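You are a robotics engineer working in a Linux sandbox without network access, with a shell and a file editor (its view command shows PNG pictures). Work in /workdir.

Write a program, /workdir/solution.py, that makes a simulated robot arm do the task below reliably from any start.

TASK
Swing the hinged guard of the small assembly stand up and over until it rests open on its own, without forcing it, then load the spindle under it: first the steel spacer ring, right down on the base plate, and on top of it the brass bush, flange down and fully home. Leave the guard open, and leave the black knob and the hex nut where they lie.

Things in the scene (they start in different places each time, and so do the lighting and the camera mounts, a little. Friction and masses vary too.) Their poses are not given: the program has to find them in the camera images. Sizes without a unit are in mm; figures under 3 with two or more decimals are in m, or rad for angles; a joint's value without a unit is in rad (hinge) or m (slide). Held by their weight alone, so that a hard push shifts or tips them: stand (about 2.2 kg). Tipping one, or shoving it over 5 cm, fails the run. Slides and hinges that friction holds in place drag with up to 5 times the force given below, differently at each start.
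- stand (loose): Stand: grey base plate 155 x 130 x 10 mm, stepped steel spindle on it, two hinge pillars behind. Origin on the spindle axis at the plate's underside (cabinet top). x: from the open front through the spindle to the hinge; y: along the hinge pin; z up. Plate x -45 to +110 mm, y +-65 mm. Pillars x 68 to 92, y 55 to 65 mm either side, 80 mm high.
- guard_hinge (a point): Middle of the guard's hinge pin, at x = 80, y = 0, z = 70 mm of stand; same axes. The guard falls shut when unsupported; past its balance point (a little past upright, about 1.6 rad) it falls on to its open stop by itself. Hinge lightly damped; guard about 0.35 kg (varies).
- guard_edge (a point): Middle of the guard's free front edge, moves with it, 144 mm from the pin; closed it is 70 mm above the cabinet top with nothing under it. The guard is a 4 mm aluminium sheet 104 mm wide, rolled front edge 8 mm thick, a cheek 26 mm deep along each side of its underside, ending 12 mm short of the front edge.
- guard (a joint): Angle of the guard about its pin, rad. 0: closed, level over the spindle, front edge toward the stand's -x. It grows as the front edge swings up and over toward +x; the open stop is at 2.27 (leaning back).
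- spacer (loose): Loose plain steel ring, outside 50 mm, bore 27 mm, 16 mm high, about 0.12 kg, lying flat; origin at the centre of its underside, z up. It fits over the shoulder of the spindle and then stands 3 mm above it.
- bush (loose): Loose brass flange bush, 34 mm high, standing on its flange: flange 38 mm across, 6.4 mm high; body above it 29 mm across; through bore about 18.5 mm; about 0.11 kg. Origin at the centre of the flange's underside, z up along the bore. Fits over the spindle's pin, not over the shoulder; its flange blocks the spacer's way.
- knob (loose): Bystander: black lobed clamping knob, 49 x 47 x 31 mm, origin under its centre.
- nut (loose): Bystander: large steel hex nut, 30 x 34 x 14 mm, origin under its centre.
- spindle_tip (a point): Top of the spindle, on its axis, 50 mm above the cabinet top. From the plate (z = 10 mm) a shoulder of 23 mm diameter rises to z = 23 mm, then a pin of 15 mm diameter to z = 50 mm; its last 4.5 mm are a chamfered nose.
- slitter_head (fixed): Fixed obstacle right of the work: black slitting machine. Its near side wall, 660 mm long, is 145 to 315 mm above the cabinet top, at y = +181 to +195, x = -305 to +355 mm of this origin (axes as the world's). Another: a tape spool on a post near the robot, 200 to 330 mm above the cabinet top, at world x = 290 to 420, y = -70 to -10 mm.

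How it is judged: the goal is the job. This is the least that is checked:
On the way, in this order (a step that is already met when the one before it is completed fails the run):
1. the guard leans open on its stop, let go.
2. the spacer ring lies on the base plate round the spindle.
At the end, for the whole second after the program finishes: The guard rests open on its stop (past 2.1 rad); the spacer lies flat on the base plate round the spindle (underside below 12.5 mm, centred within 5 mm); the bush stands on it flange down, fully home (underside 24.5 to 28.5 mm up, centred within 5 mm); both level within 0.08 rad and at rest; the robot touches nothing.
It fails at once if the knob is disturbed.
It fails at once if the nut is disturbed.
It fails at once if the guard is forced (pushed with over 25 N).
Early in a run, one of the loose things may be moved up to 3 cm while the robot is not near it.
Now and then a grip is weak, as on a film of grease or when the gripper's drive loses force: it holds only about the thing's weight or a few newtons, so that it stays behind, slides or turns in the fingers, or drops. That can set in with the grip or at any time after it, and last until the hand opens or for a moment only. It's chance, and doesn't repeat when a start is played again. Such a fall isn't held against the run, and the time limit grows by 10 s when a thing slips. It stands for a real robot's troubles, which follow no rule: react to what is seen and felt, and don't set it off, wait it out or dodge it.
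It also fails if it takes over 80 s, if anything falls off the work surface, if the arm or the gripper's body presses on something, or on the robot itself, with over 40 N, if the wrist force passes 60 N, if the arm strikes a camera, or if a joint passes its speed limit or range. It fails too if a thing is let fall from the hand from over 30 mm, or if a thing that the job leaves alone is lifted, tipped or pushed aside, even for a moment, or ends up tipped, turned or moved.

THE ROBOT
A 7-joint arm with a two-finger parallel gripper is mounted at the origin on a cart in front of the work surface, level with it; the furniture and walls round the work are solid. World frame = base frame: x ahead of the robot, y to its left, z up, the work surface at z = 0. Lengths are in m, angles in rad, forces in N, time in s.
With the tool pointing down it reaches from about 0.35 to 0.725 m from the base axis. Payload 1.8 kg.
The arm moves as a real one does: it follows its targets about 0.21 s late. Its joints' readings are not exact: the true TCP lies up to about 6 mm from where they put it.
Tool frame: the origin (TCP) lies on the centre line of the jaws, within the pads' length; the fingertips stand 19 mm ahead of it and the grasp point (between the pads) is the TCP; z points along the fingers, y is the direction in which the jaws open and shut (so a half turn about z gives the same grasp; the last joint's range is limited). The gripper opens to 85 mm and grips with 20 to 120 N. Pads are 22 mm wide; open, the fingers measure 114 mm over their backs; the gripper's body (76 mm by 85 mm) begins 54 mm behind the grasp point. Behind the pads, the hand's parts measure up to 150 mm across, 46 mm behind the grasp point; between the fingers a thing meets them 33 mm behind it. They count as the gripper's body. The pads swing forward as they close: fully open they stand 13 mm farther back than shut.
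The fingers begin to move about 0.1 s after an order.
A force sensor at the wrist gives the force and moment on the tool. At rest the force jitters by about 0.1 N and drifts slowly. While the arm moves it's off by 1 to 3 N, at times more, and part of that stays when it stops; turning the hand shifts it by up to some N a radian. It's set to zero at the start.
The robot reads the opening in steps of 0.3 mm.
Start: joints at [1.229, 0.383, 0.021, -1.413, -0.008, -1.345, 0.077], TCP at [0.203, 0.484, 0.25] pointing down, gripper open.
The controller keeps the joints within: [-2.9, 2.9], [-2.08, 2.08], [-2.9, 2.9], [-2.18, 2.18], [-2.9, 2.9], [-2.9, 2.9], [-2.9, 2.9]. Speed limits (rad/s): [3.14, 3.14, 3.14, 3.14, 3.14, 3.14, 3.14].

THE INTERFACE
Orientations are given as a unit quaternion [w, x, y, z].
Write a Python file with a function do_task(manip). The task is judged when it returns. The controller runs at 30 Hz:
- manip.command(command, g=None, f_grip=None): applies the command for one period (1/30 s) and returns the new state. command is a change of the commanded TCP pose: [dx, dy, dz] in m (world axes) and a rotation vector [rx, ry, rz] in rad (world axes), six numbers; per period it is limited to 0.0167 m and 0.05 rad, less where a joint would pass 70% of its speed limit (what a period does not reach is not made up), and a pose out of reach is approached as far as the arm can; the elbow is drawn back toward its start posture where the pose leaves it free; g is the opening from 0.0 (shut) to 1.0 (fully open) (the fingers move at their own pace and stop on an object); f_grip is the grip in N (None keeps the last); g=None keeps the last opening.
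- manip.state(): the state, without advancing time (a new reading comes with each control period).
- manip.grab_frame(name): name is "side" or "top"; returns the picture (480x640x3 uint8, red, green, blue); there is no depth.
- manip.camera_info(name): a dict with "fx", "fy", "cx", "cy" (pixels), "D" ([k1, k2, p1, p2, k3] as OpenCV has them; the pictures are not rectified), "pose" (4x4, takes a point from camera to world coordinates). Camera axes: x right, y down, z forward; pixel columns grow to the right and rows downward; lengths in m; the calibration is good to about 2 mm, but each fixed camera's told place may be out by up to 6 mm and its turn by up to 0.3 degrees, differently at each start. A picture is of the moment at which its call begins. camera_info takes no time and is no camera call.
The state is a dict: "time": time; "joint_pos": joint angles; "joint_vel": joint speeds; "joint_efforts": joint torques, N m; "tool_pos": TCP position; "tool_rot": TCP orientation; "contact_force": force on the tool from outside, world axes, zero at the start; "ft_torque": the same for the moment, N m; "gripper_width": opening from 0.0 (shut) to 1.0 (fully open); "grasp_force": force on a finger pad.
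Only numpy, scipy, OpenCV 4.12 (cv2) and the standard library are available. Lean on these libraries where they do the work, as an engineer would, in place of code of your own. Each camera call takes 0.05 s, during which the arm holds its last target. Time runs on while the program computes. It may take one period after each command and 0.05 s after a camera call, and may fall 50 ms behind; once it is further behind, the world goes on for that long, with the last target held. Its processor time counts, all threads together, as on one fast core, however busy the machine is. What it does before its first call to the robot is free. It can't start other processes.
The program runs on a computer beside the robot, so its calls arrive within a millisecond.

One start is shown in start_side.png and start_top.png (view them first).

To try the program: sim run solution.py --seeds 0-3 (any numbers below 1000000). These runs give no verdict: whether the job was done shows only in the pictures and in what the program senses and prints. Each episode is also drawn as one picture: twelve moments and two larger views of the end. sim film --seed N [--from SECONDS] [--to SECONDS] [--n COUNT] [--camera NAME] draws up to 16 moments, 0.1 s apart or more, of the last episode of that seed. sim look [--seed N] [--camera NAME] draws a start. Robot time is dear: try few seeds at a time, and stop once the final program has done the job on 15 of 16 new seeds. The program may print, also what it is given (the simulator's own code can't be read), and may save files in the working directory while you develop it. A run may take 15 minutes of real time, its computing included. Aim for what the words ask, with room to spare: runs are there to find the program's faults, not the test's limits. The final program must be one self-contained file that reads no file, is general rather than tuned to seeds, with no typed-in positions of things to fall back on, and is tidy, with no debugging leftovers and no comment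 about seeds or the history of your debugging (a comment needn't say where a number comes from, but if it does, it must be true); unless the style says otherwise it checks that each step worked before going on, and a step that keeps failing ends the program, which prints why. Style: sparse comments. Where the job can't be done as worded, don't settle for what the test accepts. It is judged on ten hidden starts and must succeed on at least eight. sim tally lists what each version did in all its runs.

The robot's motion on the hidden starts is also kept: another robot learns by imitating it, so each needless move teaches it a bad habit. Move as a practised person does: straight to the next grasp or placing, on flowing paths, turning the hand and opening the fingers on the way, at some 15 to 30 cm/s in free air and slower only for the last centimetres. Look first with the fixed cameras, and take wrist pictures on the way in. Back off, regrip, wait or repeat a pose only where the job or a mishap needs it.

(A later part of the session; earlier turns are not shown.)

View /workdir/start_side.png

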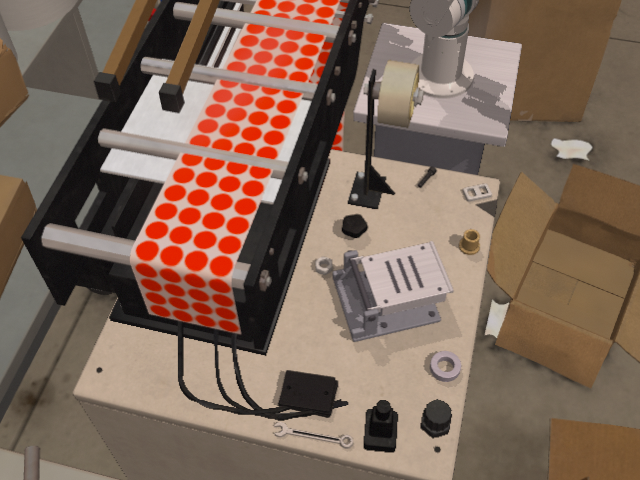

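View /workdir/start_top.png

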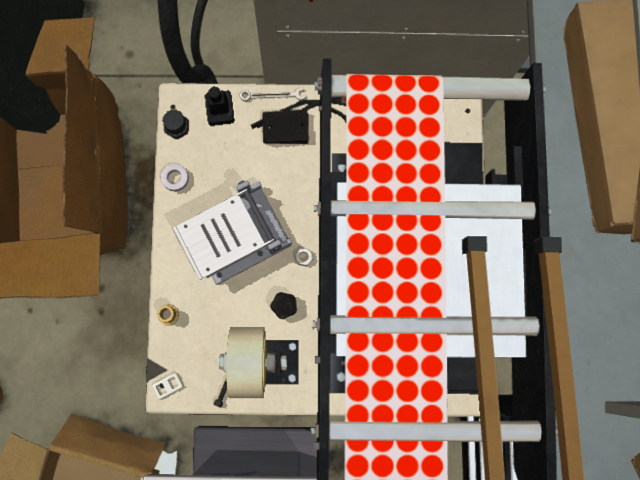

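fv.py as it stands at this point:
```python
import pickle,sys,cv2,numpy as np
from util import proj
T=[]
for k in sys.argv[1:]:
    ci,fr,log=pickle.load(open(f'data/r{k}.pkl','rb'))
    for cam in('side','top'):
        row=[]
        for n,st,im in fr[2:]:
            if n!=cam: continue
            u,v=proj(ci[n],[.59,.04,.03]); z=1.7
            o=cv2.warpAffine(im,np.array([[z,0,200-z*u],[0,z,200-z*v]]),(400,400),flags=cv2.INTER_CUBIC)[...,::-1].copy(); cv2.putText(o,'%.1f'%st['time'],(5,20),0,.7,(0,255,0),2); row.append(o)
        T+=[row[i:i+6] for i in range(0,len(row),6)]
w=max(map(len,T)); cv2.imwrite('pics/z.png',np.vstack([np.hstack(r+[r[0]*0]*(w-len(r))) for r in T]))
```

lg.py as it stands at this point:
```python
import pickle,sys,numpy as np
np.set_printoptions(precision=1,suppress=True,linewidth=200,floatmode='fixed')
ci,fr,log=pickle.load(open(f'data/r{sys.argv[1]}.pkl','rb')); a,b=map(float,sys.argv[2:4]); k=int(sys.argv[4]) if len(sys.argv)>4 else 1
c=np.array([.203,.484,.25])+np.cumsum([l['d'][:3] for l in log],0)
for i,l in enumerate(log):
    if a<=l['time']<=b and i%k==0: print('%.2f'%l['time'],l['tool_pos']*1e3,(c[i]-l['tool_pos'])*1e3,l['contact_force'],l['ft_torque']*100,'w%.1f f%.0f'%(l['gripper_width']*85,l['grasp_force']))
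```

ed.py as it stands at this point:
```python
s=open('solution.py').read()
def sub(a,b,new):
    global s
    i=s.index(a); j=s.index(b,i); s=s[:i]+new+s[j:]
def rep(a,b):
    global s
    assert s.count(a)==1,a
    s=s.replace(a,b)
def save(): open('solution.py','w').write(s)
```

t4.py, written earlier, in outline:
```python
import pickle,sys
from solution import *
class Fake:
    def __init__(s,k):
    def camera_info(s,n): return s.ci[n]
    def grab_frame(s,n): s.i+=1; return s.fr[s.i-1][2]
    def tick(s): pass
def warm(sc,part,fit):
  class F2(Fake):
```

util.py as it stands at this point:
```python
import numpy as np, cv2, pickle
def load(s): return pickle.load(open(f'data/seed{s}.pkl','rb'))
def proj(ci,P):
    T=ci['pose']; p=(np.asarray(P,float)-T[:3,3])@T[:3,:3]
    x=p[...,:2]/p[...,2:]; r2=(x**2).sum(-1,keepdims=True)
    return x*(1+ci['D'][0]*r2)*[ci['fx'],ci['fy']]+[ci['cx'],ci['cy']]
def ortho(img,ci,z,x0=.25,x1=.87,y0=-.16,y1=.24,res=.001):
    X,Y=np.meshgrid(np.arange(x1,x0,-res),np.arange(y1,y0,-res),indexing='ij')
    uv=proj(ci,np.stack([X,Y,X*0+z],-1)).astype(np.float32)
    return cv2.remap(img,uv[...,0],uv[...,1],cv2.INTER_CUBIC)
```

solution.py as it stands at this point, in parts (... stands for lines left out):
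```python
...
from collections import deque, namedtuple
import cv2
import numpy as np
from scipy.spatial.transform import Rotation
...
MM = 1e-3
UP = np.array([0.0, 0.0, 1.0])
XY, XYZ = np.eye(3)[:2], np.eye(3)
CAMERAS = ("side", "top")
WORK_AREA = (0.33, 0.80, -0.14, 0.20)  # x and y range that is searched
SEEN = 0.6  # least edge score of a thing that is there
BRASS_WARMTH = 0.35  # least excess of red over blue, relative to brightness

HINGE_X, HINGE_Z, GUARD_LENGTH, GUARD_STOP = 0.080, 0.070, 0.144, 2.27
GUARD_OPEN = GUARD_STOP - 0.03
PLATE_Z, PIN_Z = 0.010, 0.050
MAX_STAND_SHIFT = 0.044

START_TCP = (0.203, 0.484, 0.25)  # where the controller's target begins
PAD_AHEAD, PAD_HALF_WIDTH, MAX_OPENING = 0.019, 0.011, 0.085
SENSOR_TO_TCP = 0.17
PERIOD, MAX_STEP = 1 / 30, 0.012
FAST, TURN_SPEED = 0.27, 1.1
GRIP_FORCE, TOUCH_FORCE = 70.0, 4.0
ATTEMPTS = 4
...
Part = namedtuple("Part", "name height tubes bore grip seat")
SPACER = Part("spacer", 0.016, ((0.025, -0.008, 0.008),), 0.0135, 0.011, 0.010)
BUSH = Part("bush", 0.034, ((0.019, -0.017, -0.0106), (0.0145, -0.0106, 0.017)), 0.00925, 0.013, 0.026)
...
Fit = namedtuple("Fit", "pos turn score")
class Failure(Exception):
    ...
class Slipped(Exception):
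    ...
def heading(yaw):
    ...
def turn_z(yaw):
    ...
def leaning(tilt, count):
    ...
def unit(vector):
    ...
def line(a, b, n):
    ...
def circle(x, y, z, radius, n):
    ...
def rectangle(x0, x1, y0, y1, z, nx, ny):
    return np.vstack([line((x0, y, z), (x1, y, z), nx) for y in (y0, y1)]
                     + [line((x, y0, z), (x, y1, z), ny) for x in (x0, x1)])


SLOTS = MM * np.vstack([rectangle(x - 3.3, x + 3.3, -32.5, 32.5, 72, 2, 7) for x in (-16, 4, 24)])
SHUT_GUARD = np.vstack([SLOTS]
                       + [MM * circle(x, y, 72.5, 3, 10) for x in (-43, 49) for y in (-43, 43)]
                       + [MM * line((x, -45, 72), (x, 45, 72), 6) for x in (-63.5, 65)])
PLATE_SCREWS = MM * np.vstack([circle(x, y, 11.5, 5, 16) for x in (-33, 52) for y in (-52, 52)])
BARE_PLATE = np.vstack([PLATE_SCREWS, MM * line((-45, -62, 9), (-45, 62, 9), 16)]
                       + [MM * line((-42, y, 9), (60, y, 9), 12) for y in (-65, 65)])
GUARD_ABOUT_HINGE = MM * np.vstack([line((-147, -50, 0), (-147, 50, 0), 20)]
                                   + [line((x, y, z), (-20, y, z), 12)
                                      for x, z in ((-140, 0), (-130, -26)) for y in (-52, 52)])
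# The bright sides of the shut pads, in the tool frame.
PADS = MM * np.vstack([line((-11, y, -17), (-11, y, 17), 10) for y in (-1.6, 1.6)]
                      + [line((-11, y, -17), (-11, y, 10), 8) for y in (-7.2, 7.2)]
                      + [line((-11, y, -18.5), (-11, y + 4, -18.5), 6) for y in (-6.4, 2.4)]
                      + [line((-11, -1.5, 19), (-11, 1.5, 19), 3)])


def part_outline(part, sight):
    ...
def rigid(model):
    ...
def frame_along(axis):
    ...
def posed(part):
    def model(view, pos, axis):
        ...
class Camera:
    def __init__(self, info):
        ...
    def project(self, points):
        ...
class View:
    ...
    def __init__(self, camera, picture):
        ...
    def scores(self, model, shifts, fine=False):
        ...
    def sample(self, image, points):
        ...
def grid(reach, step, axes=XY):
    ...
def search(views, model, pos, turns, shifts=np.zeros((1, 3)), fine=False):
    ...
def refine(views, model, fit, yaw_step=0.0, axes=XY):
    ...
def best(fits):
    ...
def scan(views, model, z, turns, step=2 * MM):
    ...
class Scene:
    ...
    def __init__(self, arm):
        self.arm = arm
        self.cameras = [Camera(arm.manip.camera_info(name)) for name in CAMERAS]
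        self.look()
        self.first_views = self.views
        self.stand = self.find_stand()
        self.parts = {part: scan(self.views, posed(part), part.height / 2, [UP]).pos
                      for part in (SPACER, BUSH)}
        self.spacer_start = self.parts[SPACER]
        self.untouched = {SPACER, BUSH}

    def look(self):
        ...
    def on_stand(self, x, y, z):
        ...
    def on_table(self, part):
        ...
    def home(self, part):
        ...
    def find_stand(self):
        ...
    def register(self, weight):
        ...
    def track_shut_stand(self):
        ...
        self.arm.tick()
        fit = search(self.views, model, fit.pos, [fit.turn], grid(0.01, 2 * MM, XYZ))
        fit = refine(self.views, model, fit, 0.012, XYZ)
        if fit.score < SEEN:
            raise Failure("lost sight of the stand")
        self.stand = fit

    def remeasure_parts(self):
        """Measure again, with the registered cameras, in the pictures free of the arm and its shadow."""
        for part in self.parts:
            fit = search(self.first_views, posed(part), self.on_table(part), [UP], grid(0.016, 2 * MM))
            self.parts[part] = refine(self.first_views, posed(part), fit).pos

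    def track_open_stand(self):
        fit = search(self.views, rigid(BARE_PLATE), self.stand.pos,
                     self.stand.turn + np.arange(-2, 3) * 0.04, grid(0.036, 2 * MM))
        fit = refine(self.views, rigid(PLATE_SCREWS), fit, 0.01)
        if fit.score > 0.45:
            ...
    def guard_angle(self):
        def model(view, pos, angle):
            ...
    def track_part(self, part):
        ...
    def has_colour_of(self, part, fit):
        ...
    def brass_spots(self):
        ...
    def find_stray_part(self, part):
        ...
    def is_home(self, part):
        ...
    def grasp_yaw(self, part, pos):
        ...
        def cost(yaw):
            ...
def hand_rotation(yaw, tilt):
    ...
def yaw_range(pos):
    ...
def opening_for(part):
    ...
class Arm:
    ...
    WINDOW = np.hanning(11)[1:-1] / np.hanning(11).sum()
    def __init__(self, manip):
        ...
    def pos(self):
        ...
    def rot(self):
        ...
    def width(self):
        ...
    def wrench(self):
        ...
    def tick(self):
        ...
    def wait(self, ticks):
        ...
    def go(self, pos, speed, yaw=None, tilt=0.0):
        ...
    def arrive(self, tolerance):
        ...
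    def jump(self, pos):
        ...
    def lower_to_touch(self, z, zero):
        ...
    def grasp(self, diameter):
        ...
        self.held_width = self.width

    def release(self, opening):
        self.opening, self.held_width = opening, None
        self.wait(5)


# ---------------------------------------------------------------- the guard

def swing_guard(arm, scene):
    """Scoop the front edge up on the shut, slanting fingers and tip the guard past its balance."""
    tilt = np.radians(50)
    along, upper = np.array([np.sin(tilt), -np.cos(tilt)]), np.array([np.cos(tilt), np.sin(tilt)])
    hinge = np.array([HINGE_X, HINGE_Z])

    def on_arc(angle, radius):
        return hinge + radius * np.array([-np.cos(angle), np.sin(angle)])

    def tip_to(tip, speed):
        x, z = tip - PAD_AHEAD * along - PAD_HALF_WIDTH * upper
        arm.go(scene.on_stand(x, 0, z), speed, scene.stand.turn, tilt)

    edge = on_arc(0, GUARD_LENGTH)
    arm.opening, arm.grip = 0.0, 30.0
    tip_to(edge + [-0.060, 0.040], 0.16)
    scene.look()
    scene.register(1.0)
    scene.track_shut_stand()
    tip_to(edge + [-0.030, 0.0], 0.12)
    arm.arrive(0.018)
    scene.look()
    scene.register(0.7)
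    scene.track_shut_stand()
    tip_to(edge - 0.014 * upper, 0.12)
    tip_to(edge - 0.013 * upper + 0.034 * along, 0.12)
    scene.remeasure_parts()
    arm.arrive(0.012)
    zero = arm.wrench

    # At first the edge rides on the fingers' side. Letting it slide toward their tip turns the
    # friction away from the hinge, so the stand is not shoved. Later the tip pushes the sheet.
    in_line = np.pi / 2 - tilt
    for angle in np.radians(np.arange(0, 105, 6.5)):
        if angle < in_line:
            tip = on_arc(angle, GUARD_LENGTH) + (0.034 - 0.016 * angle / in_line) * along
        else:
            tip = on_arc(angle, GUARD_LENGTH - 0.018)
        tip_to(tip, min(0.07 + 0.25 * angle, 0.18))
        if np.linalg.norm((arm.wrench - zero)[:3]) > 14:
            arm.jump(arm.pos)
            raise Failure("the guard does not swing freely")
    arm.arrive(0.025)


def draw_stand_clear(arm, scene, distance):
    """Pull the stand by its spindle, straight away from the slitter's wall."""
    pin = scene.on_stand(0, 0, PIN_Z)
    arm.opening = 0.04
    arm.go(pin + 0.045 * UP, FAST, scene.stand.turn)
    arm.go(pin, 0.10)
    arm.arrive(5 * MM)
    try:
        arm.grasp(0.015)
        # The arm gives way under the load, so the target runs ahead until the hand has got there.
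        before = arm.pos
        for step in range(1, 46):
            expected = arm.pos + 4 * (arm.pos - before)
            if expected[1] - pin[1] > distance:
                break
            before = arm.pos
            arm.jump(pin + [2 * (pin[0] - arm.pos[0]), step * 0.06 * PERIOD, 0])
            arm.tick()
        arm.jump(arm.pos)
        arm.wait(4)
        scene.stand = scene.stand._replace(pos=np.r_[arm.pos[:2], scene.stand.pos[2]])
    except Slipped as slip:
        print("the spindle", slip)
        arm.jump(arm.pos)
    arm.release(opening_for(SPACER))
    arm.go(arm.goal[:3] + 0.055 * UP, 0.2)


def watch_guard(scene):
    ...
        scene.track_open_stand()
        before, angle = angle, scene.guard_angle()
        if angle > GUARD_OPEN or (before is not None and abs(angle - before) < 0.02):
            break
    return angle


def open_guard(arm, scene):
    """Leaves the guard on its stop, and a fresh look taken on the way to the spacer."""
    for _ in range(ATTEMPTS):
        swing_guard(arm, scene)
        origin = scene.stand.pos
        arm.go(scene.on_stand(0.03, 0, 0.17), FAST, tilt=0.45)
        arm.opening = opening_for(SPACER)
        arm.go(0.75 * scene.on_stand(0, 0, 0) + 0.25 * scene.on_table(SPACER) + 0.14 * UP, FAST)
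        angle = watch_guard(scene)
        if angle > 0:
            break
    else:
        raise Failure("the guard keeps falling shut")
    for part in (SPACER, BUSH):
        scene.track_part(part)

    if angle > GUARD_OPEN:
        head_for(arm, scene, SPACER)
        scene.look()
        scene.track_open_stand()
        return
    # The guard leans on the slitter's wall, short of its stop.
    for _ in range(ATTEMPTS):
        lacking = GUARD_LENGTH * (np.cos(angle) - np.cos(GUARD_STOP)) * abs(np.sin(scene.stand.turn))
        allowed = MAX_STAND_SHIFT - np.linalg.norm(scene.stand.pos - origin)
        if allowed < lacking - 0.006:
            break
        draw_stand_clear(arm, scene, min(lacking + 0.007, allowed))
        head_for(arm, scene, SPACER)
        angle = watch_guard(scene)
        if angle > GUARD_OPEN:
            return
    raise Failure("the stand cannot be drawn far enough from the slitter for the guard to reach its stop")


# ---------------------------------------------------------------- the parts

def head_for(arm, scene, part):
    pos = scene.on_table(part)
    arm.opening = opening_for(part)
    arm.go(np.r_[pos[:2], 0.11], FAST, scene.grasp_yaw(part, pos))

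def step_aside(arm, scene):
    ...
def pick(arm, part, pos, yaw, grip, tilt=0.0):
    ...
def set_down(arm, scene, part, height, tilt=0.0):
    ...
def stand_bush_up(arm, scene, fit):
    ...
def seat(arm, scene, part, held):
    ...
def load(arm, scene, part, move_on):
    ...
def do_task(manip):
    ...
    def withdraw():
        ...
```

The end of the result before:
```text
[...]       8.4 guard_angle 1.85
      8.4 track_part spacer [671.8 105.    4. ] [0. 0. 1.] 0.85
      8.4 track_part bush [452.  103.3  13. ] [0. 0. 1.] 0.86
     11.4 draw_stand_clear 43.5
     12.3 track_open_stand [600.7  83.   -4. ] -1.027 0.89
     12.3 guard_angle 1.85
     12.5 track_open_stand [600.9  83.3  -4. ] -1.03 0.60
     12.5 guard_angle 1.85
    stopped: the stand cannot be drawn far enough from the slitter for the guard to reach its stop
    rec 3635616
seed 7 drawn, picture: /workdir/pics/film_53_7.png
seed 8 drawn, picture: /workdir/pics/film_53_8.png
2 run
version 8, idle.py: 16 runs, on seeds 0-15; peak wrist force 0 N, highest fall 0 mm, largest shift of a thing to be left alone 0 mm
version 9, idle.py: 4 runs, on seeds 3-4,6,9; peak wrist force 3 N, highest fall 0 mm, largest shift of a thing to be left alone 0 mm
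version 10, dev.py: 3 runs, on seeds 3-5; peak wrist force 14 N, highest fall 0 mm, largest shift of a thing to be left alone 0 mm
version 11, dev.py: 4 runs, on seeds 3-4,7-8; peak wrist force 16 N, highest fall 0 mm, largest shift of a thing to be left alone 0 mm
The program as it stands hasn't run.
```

```bash
cd /workdir; python3 fv.py 3635616 3902708; python3 lg.py 3635616 6.5 8.2 2; echo; python3 lg.py 3902708 9.9 14.0 2
```

View /workdir/pics/z.png

```text
6.56 [584.9  67.6 151.1] [ 18.5 -26.0  29.0] [ 1.9  1.7 -2.5] [77.5 45.3  6.2] w0.0 f1
6.62 [589.6  60.1 160.1] [ 20.5 -29.4  26.0] [ 1.9  3.7 -0.5] [84.6 50.0  7.6] w0.0 f1
6.69 [594.9  51.5 168.2] [ 22.2 -32.4  22.4] [ 2.4  3.1 -3.2] [94.3 45.3 18.5] w0.0 f1
6.76 [600.9  41.7 175.5] [ 23.3 -34.4  18.0] [ 1.9  4.3 -0.7] [90.3 42.9 18.7] w0.0 f1
6.83 [607.5  31.1 181.5] [ 24.0 -36.0  13.4] [ 1.0  2.8 -0.3] [83.9 39.7 18.3] w0.0 f1
6.89 [614.4  20.0 186.1] [ 24.4 -36.9   8.7] [0.4 2.6 1.0] [81.6 38.6 18.1] w0.0 f1
6.96 [621.5   8.5 189.2] [ 23.6 -35.6   4.3] [1.1 2.7 0.6] [79.9 37.5 17.3] w0.0 f1
7.03 [628.1  -3.6 192.3] [ 20.6 -29.6   0.2] [1.3 3.4 0.1] [74.0 43.3  6.5] w0.0 f1
7.09 [634.7 -15.7 194.5] [ 15.1 -19.4  -2.4] [0.9 2.4 0.5] [61.3 36.5  6.1] w0.0 f1
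7.16 [640.2 -25.7 195.1] [ 9.4 -9.0 -3.3] [1.7 1.9 1.4] [56.3 33.6  5.9] w0.0 f0
7.22 [643.8 -34.2 195.3] [ 4.2  2.1 -4.9] [ 0.5 -0.0  0.6] [37.5 28.0 -1.0] w0.0 f0
7.29 [645.7 -36.8 195.0] [-1.2 10.5 -7.6] [1.5 0.7 0.4] [39.5 28.2 -2.0] w-0.0 f0
7.36 [646.8 -36.4 193.2] [-7.1 18.1 -9.8] [1.6 0.4 1.3] [31.7 21.6  2.2] w0.0 f0
7.42 [644.2 -32.0 187.3] [-9.5 22.1 -8.2] [-0.2  0.5 -0.1] [43.4 30.5 -0.7] w0.0 f0
7.49 [641.5 -25.8 183.9] [-11.9  24.2  -9.2] [1.0 1.4 3.7] [36.5 24.7  2.4] w0.0 f0
7.56 [637.9 -17.6 180.2] [-13.1  24.3  -9.9] [1.3 1.7 2.3] [36.8 23.6  3.4] w0.0 f0
7.62 [633.2 -10.5 175.7] [-11.9  25.2  -9.9] [ 2.0  0.7 -0.5] [33.8 23.9  1.3] w3.6 f0
7.69 [628.8  -3.8 171.7] [ -8.8  25.9 -10.4] [ 1.2 -0.4  1.3] [29.5 21.1  0.6] w13.1 f0
7.76 [624.9   4.0 167.3] [ -5.0  25.1 -10.6] [1.7 2.6 1.8] [27.5 20.1  1.5] w23.2 f0
7.83 [622.0  11.4 162.7] [ -1.8  24.7 -10.7] [1.2 2.0 2.4] [25.6 16.5  2.4] w33.0 f0
7.89 [619.1  18.4 158.8] [  1.3  24.6 -11.4] [ 1.5  0.8 -0.7] [23.9 15.1  2.7] w43.1 f0
8.06 [619.3  30.8 151.6] [ 1.3 18.7 -8.7] [ 1.9  0.9 -0.1] [14.6  6.9  3.6] w67.3 f0
8.12 [619.6  31.8 149.8] [  1.1  22.5 -10.1] [ 0.9 -1.1  0.9] [-2.0  5.8  2.3] w71.9 f0

9.95 [441.3 127.2  16.2] [-0.1 -0.2 -1.7] [ 1.1 -1.0 -0.1] [-0.8 -2.8  0.5] w71.9 f0
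10.02 [441.3 127.1  15.6] [-0.1 -0.1 -1.1] [ 1.3 -0.8 -0.2] [-1.2 -3.1 -0.7] w63.9 f0
10.08 [441.1 127.1  15.2] [ 0.1 -0.1 -0.7] [ 1.0 -0.2 -0.2] [-0.4 -3.0 -0.1] w54.1 f0
10.15 [441.9 127.3  15.7] [-0.7 -0.3 -1.2] [ 1.5 -0.3  4.1] [-0.8  0.6 -1.0] w46.9 f73
10.22 [441.8 127.3  15.7] [-0.5 -0.3 -1.0] [1.5 0.5 8.5] [-8.2 -2.1  0.4] w46.9 f73
10.28 [441.8 127.3  15.7] [-0.5 -0.3  0.6] [ 1.7 -0.0  8.6] [-0.3  6.4 -0.3] w46.9 f73
10.35 [441.8 127.3  15.7] [-0.4 -0.4  6.1] [ 1.9 -0.4  5.8] [-6.8 -2.3 -0.2] w46.9 f73
10.42 [441.8 127.3  15.7] [ 1.6 -2.0 14.8] [ 2.0 -0.2  4.7] [ -3.6 -11.9  -0.2] w46.9 f73
10.48 [438.4 127.4  16.5] [11.6 -7.2 23.3] [ 0.3  0.2 -3.8] [ 6.5 -0.4 -1.2] w46.9 f72
10.55 [437.5 126.5  21.7] [ 23.6 -14.9  26.3] [-0.7 -0.1 -2.1] [ 3.0  5.9 -0.2] w46.9 f72
10.62 [443.5 124.5  29.6] [ 30.7 -23.1  26.2] [ 0.4  0.3 -1.3] [ 4.6 -0.9 -0.6] w46.9 f72
10.68 [451.3 119.1  37.3] [ 36.0 -28.0  26.1] [-0.3 -0.7 -0.5] [3.1 1.8 0.0] w46.9 f72
10.75 [461.4 111.7  45.0] [ 39.0 -30.7  26.1] [ 1.4 -2.1 -3.1] [ 2.7 -0.6 -0.2] w46.9 f72
10.82 [473.4 102.6  54.0] [ 39.5 -31.3  23.4] [ 0.6 -0.7 -2.7] [ 1.3  0.2 -0.1] w46.9 f72
10.88 [486.6  92.7  62.6] [ 37.2 -30.0  18.3] [-0.1 -0.8 -0.8] [-0.9 -3.5 -0.5] w46.7 f76
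10.95 [499.3  82.7  69.6] [ 33.9 -27.3  11.8] [ 2.7 -0.6 -0.2] [-2.2 -5.0  0.1] w48.2 f13
11.02 [511.3  73.0  74.8] [ 30.6 -24.4   5.9] [1.7 0.5 0.7] [-1.4 -4.7 -0.6] w48.2 f11
11.08 [522.5  63.5  77.8] [ 28.0 -21.5   2.0] [ 1.9  0.1 -2.2] [-4.3 -8.9  0.5] w46.1 f78
11.15 [532.0  54.0  79.2] [ 25.9 -17.7  -0.0] [ 2.0 -1.8 -0.5] [-10.4  -4.3  -0.1] w46.1 f76
11.22 [540.6  47.6  79.5] [ 21.5 -14.8  -0.7] [ 0.9 -0.1 -1.0] [-1.5 -3.0 -0.9] w46.1 f76
11.28 [548.6  41.7  79.3] [14.9 -9.9 -0.6] [ 1.4 -0.9 -1.0] [-0.8 -6.4 -0.1] w46.1 f76
11.35 [554.6  36.0  79.2] [ 9.0 -4.3 -0.5] [ 0.7 -1.2 -2.0] [-7.6 -7.3 -0.3] w46.1 f76
11.42 [558.3  33.1  79.0] [ 5.2 -1.4 -0.3] [ 1.3 -1.1 -1.6] [-7.1 -6.3 -0.5] w46.1 f76
11.48 [560.4  32.8  78.8] [ 3.1 -1.1 -0.2] [ 2.1 -0.2 -2.0] [-1.9 -4.1 -0.4] w46.1 f76
11.55 [561.7  32.8  78.8] [ 1.9 -1.0 -0.1] [ 1.4 -0.2 -1.4] [-1.3 -4.1 -0.6] w46.1 f76
11.62 [562.5  32.5  78.9] [ 1.1 -0.7 -3.5] [ 1.0 -0.5 -1.4] [-1.9 -3.3 -0.0] w46.1 f76
11.68 [562.9  32.4  78.5] [ 0.7 -0.6 -6.5] [ 1.6 -0.5 -1.0] [-1.7 -4.8 -0.2] w46.1 f76
11.75 [562.6  32.6  77.0] [ 1.0 -0.8 -8.4] [ 1.4 -0.1 -1.3] [-0.7 -2.8  0.6] w46.1 f76
11.82 [562.6  32.6  75.1] [ 1.0 -0.8 -9.7] [ 0.5 -0.9 -0.9] [-2.3  6.1 -0.3] w46.1 f76
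11.88 [564.6  32.8  72.9] [ -1.0  -1.0 -10.9] [ 0.2 -0.8 -0.4] [-2.5 -4.9 -0.4] w46.1 f76
11.95 [566.2  33.0  70.0] [ -2.6  -1.2 -11.3] [ 1.2 -0.8  0.0] [-1.2 -3.7 -0.8] w46.1 f76
12.02 [565.9  33.1  66.4] [ -2.3  -1.4 -11.1] [ 1.1 -1.0 -0.5] [-0.6 -2.8 -0.6] w46.1 f76
12.08 [564.7  32.6  62.8] [ -1.1  -0.8 -10.8] [ 1.7 -0.6 -1.2] [-1.6 -3.6  0.2] w46.1 f76
12.15 [563.7  32.0  59.3] [ -0.1  -0.2 -10.6] [ 0.9 -0.8 -0.9] [-2.0 -3.2 -0.4] w46.1 f76
12.22 [563.3  31.7  55.8] [  0.3   0.0 -10.5] [ 0.9 -0.4 -1.4] [-0.6 -2.1 -0.1] w46.1 f76
12.28 [563.5  31.6  52.4] [  0.1   0.1 -10.4] [ 1.0 -0.4 -1.2] [-2.5 -3.2 -0.2] w46.1 f76
12.35 [563.4  31.6  49.0] [  0.1   0.1 -10.3] [ 2.0 -0.6 -0.5] [-1.1 -3.3 -0.1] w46.1 f76
12.42 [563.5  31.7  45.6] [  0.1   0.1 -10.3] [ 0.8 -0.9 -1.3] [-1.1 -3.7  0.1] w46.1 f76
12.48 [563.6  31.7  42.6] [ -0.0   0.1 -10.6] [-0.3 -0.4  6.7] [16.7 23.0  1.1] w46.1 f77
12.55 [564.5  31.4  42.0] [-0.9  0.3  0.6] [-2.1 -0.4 16.6] [31.0 75.1  4.0] w46.1 f78
12.62 [564.7  32.0  41.8] [-1.1 -0.3  0.9] [-0.0 -2.0  4.2] [23.2 54.8  2.8] w46.1 f76
12.68 [563.9  34.9  39.7] [-0.3 -3.2  2.9] [ 2.0  0.8 -3.2] [ 8.8 -1.7 -0.5] w46.1 f76
12.75 [563.3  34.0  40.3] [-1.2  2.6  3.2] [ 0.7 -0.5 -0.3] [-2.5 -3.7  0.3] w46.1 f76
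12.82 [562.9  33.0  40.2] [-0.8  3.6  3.2] [ 1.7  0.3 -0.9] [ 3.7 -2.5 -0.1] w46.1 f76
12.88 [563.3  32.7  40.1] [-1.2  4.0  3.4] [ 1.5 -0.3 -2.0] [ 7.4 -4.3 -0.6] w46.1 f76
12.95 [563.2  33.5  40.8] [-1.2  3.2  2.6] [ 1.2 -1.1 -1.0] [-4.9 -4.0 -0.2] w46.1 f76
13.02 [562.7  35.3  41.5] [-0.6  1.4  0.3] [ 1.2  0.3 -0.9] [ 1.2 -2.4 -0.2] w46.1 f76
13.08 [562.4  36.2  42.1] [-0.4  0.4 -3.6] [ 1.2 -0.2 -0.9] [-2.3 -4.1  0.1] w46.1 f76
13.15 [562.3  36.6  41.9] [-0.2  0.1 -6.7] [ 1.5 -1.1 -1.2] [-15.3 -10.9  -0.9] w46.1 f76
13.22 [562.5  36.6  41.5] [-0.4  0.1 -9.7] [ 1.5 -0.6 -1.3] [-10.3  -6.7  -0.0] w46.1 f76
13.28 [562.7  36.4  40.2] [ -0.7   0.3 -11.7] [ 1.3  0.5 -0.3] [-0.2 -3.6  0.2] w46.1 f76
13.35 [562.7  35.9  37.2] [ -0.7   0.8 -12.1] [-0.0 -0.2 -0.4] [-2.6 -3.1  0.3] w46.1 f76
13.42 [562.4  36.2  33.7] [ -0.4   0.5 -10.2] [ 1.1  0.2 -1.0] [-1.2 -2.3 -0.1] w46.1 f76
13.48 [562.3  36.4  30.2] [-0.3  0.3 -8.4] [1.1 0.1 0.8] [-11.0  -5.9  -0.2] w46.1 f77
13.55 [562.4  36.3  30.0] [-0.3  0.4  0.1] [-0.6  0.3 16.8] [10.8 52.1 -1.5] w46.1 f78
13.62 [562.4  36.5  30.0] [-0.4  0.2  0.1] [-2.5 -1.3 15.7] [-7.9 50.1 -1.5] w46.1 f78
13.68 [562.6  39.2  27.7] [-0.5 -2.5  2.4] [-0.1  2.3 -0.9] [10.4 -1.5 -1.1] w54.4 f0
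13.75 [561.2  35.7  28.7] [0.8 0.9 2.1] [ 0.2 -4.0  1.1] [-21.5   1.7   0.4] w64.2 f0
13.82 [560.8  37.9  27.9] [ 1.3 -1.5  7.0] [ 1.2  1.2 -1.0] [13.4 -1.5 -0.6] w71.7 f0
13.88 [560.6  35.5  28.6] [ 1.7  0.2 15.3] [ 1.5 -1.4  0.2] [-8.5 -5.2  0.5] w71.9 f0
13.95 [559.2  35.7  29.8] [ 3.3 -0.9 26.5] [ 1.1 -1.5 -1.6] [-7.8 -2.7 -0.5] w71.9 f0
```

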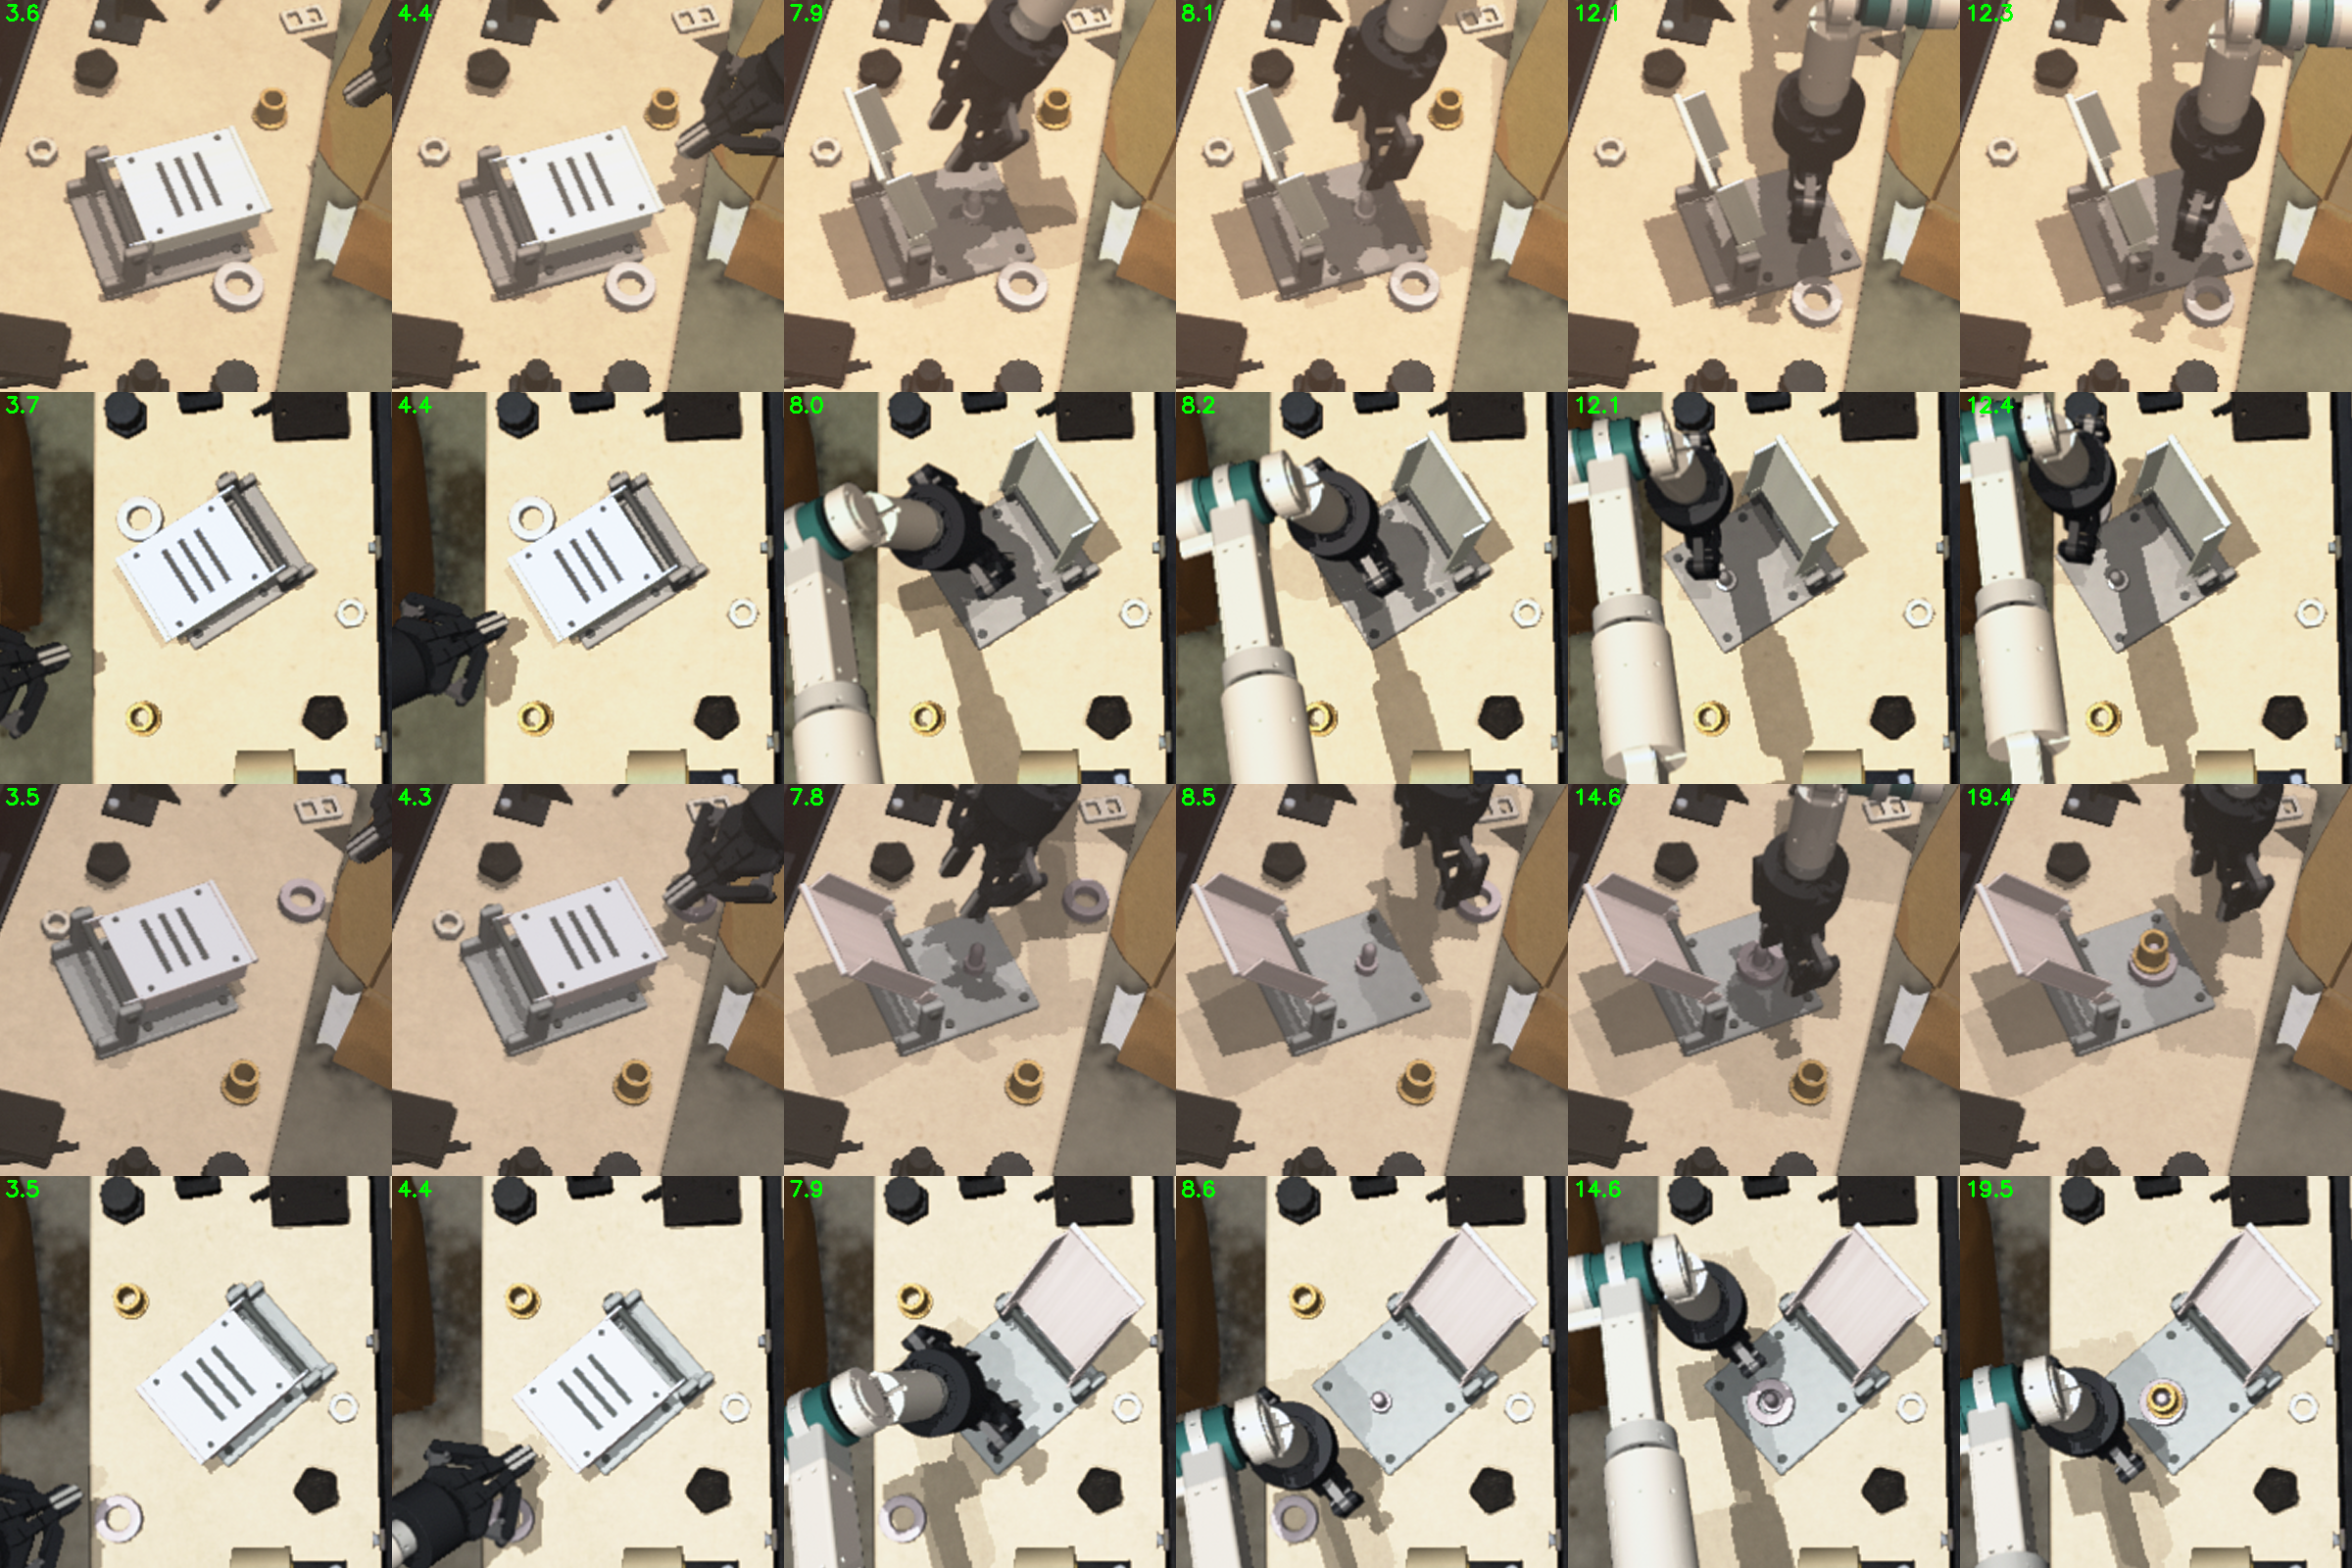

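```bash
cd /workdir; python3 - <<'E'
from ed import *
rep('''    def remeasure_parts(self):
        """Measure again, with the registered cameras, in the pictures free of the arm and its shadow."""
        for part in self.parts:
            fit = search(self.first_views, posed(part), self.on_table(part), [UP], grid(0.016, 2 * MM))
            self.parts[part] = refine(self.first_views, posed(part), fit).pos
''','''    def survey(self):
        """Measure with the registered cameras in the first pictures, free of the arm and its shadow."""
        for part in self.parts:
            fit = search(self.first_views, posed(part), self.on_table(part), [UP], grid(0.016, 2 * MM))
            self.parts[part] = refine(self.first_views, posed(part), fit).pos
        wall = search(self.first_views, rigid(WALL_TOP), self.stand.pos - [0, 0.16, 0], [0.0],
                      grid(0.07, MM, XY[1:]))
        if wall.score < 0.4:
            raise Failure("the slitter's wall is not to be seen")
        self.wall_y = wall.pos[1]

    def room_to_wall(self, angle):
        """Between the slitter's wall and the guard's nearest corner, were the guard at that angle."""
        x = HINGE_X - GUARD_LENGTH * np.cos(angle)
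        return min(self.on_stand(x, y, 0)[1] for y in (-0.052, 0.052)) - self.wall_y
''')
rep('''# The bright sides''','''WALL_TOP = MM * np.vstack([line((-150, 0, 315), (200, 0, 315), 40), line((-150, -14, 315), (200, -14, 315), 20)])
# The bright sides''')
rep("        self.spacer_start =","        self.wall_y = None\n        self.spacer_start =")
sub('def swing_guard','def draw_stand_clear','''# The guard is moved with the shut, slanting fingers. Points are (x, z) in the stand's frame.
SLANT = np.radians(50)
ALONG, UPPER = np.array([np.sin(SLANT), -np.cos(SLANT)]), np.array([np.cos(SLANT), np.sin(SLANT)])
PUSH_RADIUS = GUARD_LENGTH - 0.018


def on_guard(angle, radius):
    return np.array([HINGE_X - radius * np.cos(angle), HINGE_Z + radius * np.sin(angle)])


def tip_to(arm, scene, tip, speed):
    x, z = tip - PAD_AHEAD * ALONG - PAD_HALF_WIDTH * UPPER
    arm.go(scene.on_stand(x, 0, z), speed, scene.stand.turn, SLANT)


def push_guard(arm, scene, start, end):
    """Carry the guard toward the angle `end`, as far as the wall leaves room, and back away."""
    zero, in_line = arm.wrench, np.pi / 2 - SLANT
    end = max([a for a in np.arange(start, end, 0.01) if scene.room_to_wall(a) > 0], default=start)
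    for angle in np.linspace(start, end, round((end - start) / 0.11) + 2):
        # At first the edge rides on the fingers' side. Letting it slide toward their tip turns the
        # friction away from the hinge, so the stand is not shoved. Later the tip pushes the sheet.
        if angle < in_line:
            tip = on_guard(angle, GUARD_LENGTH) + (0.034 - 0.016 * angle / in_line) * ALONG
        else:
            tip = on_guard(angle, PUSH_RADIUS)
        tip_to(arm, scene, tip, min(0.07 + 0.25 * angle, 0.18, 0.08 + 0.3 * (end - angle)))
        if np.linalg.norm((arm.wrench - zero)[:3]) > 14:
            arm.jump(arm.pos)
            break
    arm.arrive(0.015)
    arm.go(scene.on_stand(0.04, 0, 0.17), FAST, tilt=0.45)
    arm.opening = opening_for(SPACER)
    arm.go(0.75 * scene.on_stand(0, 0, 0) + 0.25 * scene.on_table(SPACER) + 0.14 * UP, FAST)


def swing_guard(arm, scene):
    """Scoop the front edge up and carry the guard over, until it falls the last bit by itself."""
    edge = on_guard(0, GUARD_LENGTH)
    arm.opening, arm.grip = 0.0, 30.0
    tip_to(arm, scene, edge + [-0.060, 0.040], 0.16)
    scene.look()
    scene.register(1.0)
    scene.track_shut_stand()
    tip_to(arm, scene, edge + [-0.030, 0.0], 0.12)
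    arm.arrive(0.018)
    scene.look()
    scene.register(0.7)
    scene.track_shut_stand()
    tip_to(arm, scene, edge - 0.014 * UPPER, 0.12)
    tip_to(arm, scene, edge - 0.013 * UPPER + 0.034 * ALONG, 0.12)
    scene.survey()
    arm.arrive(0.012)
    push_guard(arm, scene, 0.0, GUARD_STOP - 0.12)


def free_guard(arm, scene, angle):
    """Push on a guard that its hinge's friction holds short of the stop."""
    arm.opening, arm.grip = 0.0, 30.0
    tip_to(arm, scene, on_guard(angle - 0.4, PUSH_RADIUS), 0.2)
    arm.arrive(0.02)
    push_guard(arm, scene, angle - 0.4, GUARD_STOP - 0.02)


''')
sub('def open_guard','# ---------------------------------------------------------------- the parts','''def open_guard(arm, scene):
    """Leaves the guard on its stop, and a fresh look taken on the way to the spacer."""
    angle, drawn = 0.0, 0.0
    for _ in range(ATTEMPTS + 1):
        lacking = 0.0 if angle == 0 else -scene.room_to_wall(GUARD_STOP)
        blocked = lacking > 0.004
        if angle == 0:
            swing_guard(arm, scene)
        elif blocked:
            if MAX_STAND_SHIFT - drawn < 0.004:
                raise Failure("the stand is too near the slitter for the guard to reach its stop")
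            before = scene.stand.pos
            draw_stand_clear(arm, scene, min(lacking + 0.002, MAX_STAND_SHIFT - drawn))
            drawn += np.linalg.norm(scene.stand.pos - before)
            head_for(arm, scene, SPACER)
        else:
            free_guard(arm, scene, angle)
        angle = watch_guard(scene)
        for part in (SPACER, BUSH):
            scene.track_part(part)
        if angle > GUARD_OPEN:
            if not blocked:
                head_for(arm, scene, SPACER)
                scene.look()
                scene.track_open_stand()
            return
    raise Failure("the guard does not come to rest on its stop")


''')
rep("GUARD_OPEN = GUARD_STOP - 0.03","GUARD_OPEN = GUARD_STOP - 0.035")
rep("- the guard\n\n#","- the guard\n#")
save()
E
cat >> trace.py.txt <<'E'
_trace(Scene, 'survey', lambda a, r: 'wall %.1f room %.1f' % (a[0].wall_y * 1e3, a[0].room_to_wall(2.27) * 1e3))
_trace(None, 'free_guard', lambda a, r: '')
E
cat > t5.py <<'E'
from t4 import *
from util import load as ld
class F2(Fake):
    def __init__(s,k):
        d=ld(k); s.ci={n:d[n][1] for n in CAMERAS}; s.fr=[(n,d['state'],d[n][0]) for n in CAMERAS]; s.i=0; s.manip=s
for k in '3896030 3902708 3894007 3635616 3646900 3724700 3622913 3743527 3880808'.split():
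    a=Fake(k); sc=Scene(a); sc.look(); sc.register(1); sc.track_shut_stand()
    ys=np.arange(-.25,-.08,.001); s=np.mean([v.scores(WALL_TOP+sc.stand.pos*[1,0,1]+[0,-.15,0],np.outer(ys+.15,[0,1,0])) for v in sc.first_views],0)
    sc.survey(); print(k,round(sc.wall_y,4),[(round(ys[i]*1e3),round(float(s[i]),2)) for i in range(1,len(ys)-1) if s[i]>.25 and s[i]>=s[i-1] and s[i]>s[i+1]])
E
python3 t5.py
```

```text
3896030 -0.1454 [(-159, 0.35), (-145, 0.73), (-132, 0.25), (-126, 0.29)]
3902708 -0.1452 [(-159, 0.32), (-145, 0.71), (-126, 0.29)]
3894007 -0.1456 [(-158, 0.32), (-146, 0.71), (-140, 0.33), (-132, 0.25)]
3635616 -0.1469 [(-161, 0.34), (-147, 0.72), (-133, 0.27), (-126, 0.27)]
3646900 -0.1447 [(-159, 0.33), (-145, 0.74), (-125, 0.29)]
3724700 -0.1444 [(-158, 0.37), (-145, 0.76), (-130, 0.33)]
3622913 -0.1445 [(-160, 0.35), (-145, 0.68), (-127, 0.3)]
3743527 -0.1459 [(-161, 0.34), (-146, 0.69), (-134, 0.26), (-130, 0.3), (-128, 0.29)]
3880808 -0.1454 [(-159, 0.37), (-145, 0.69), (-125, 0.31)]
```

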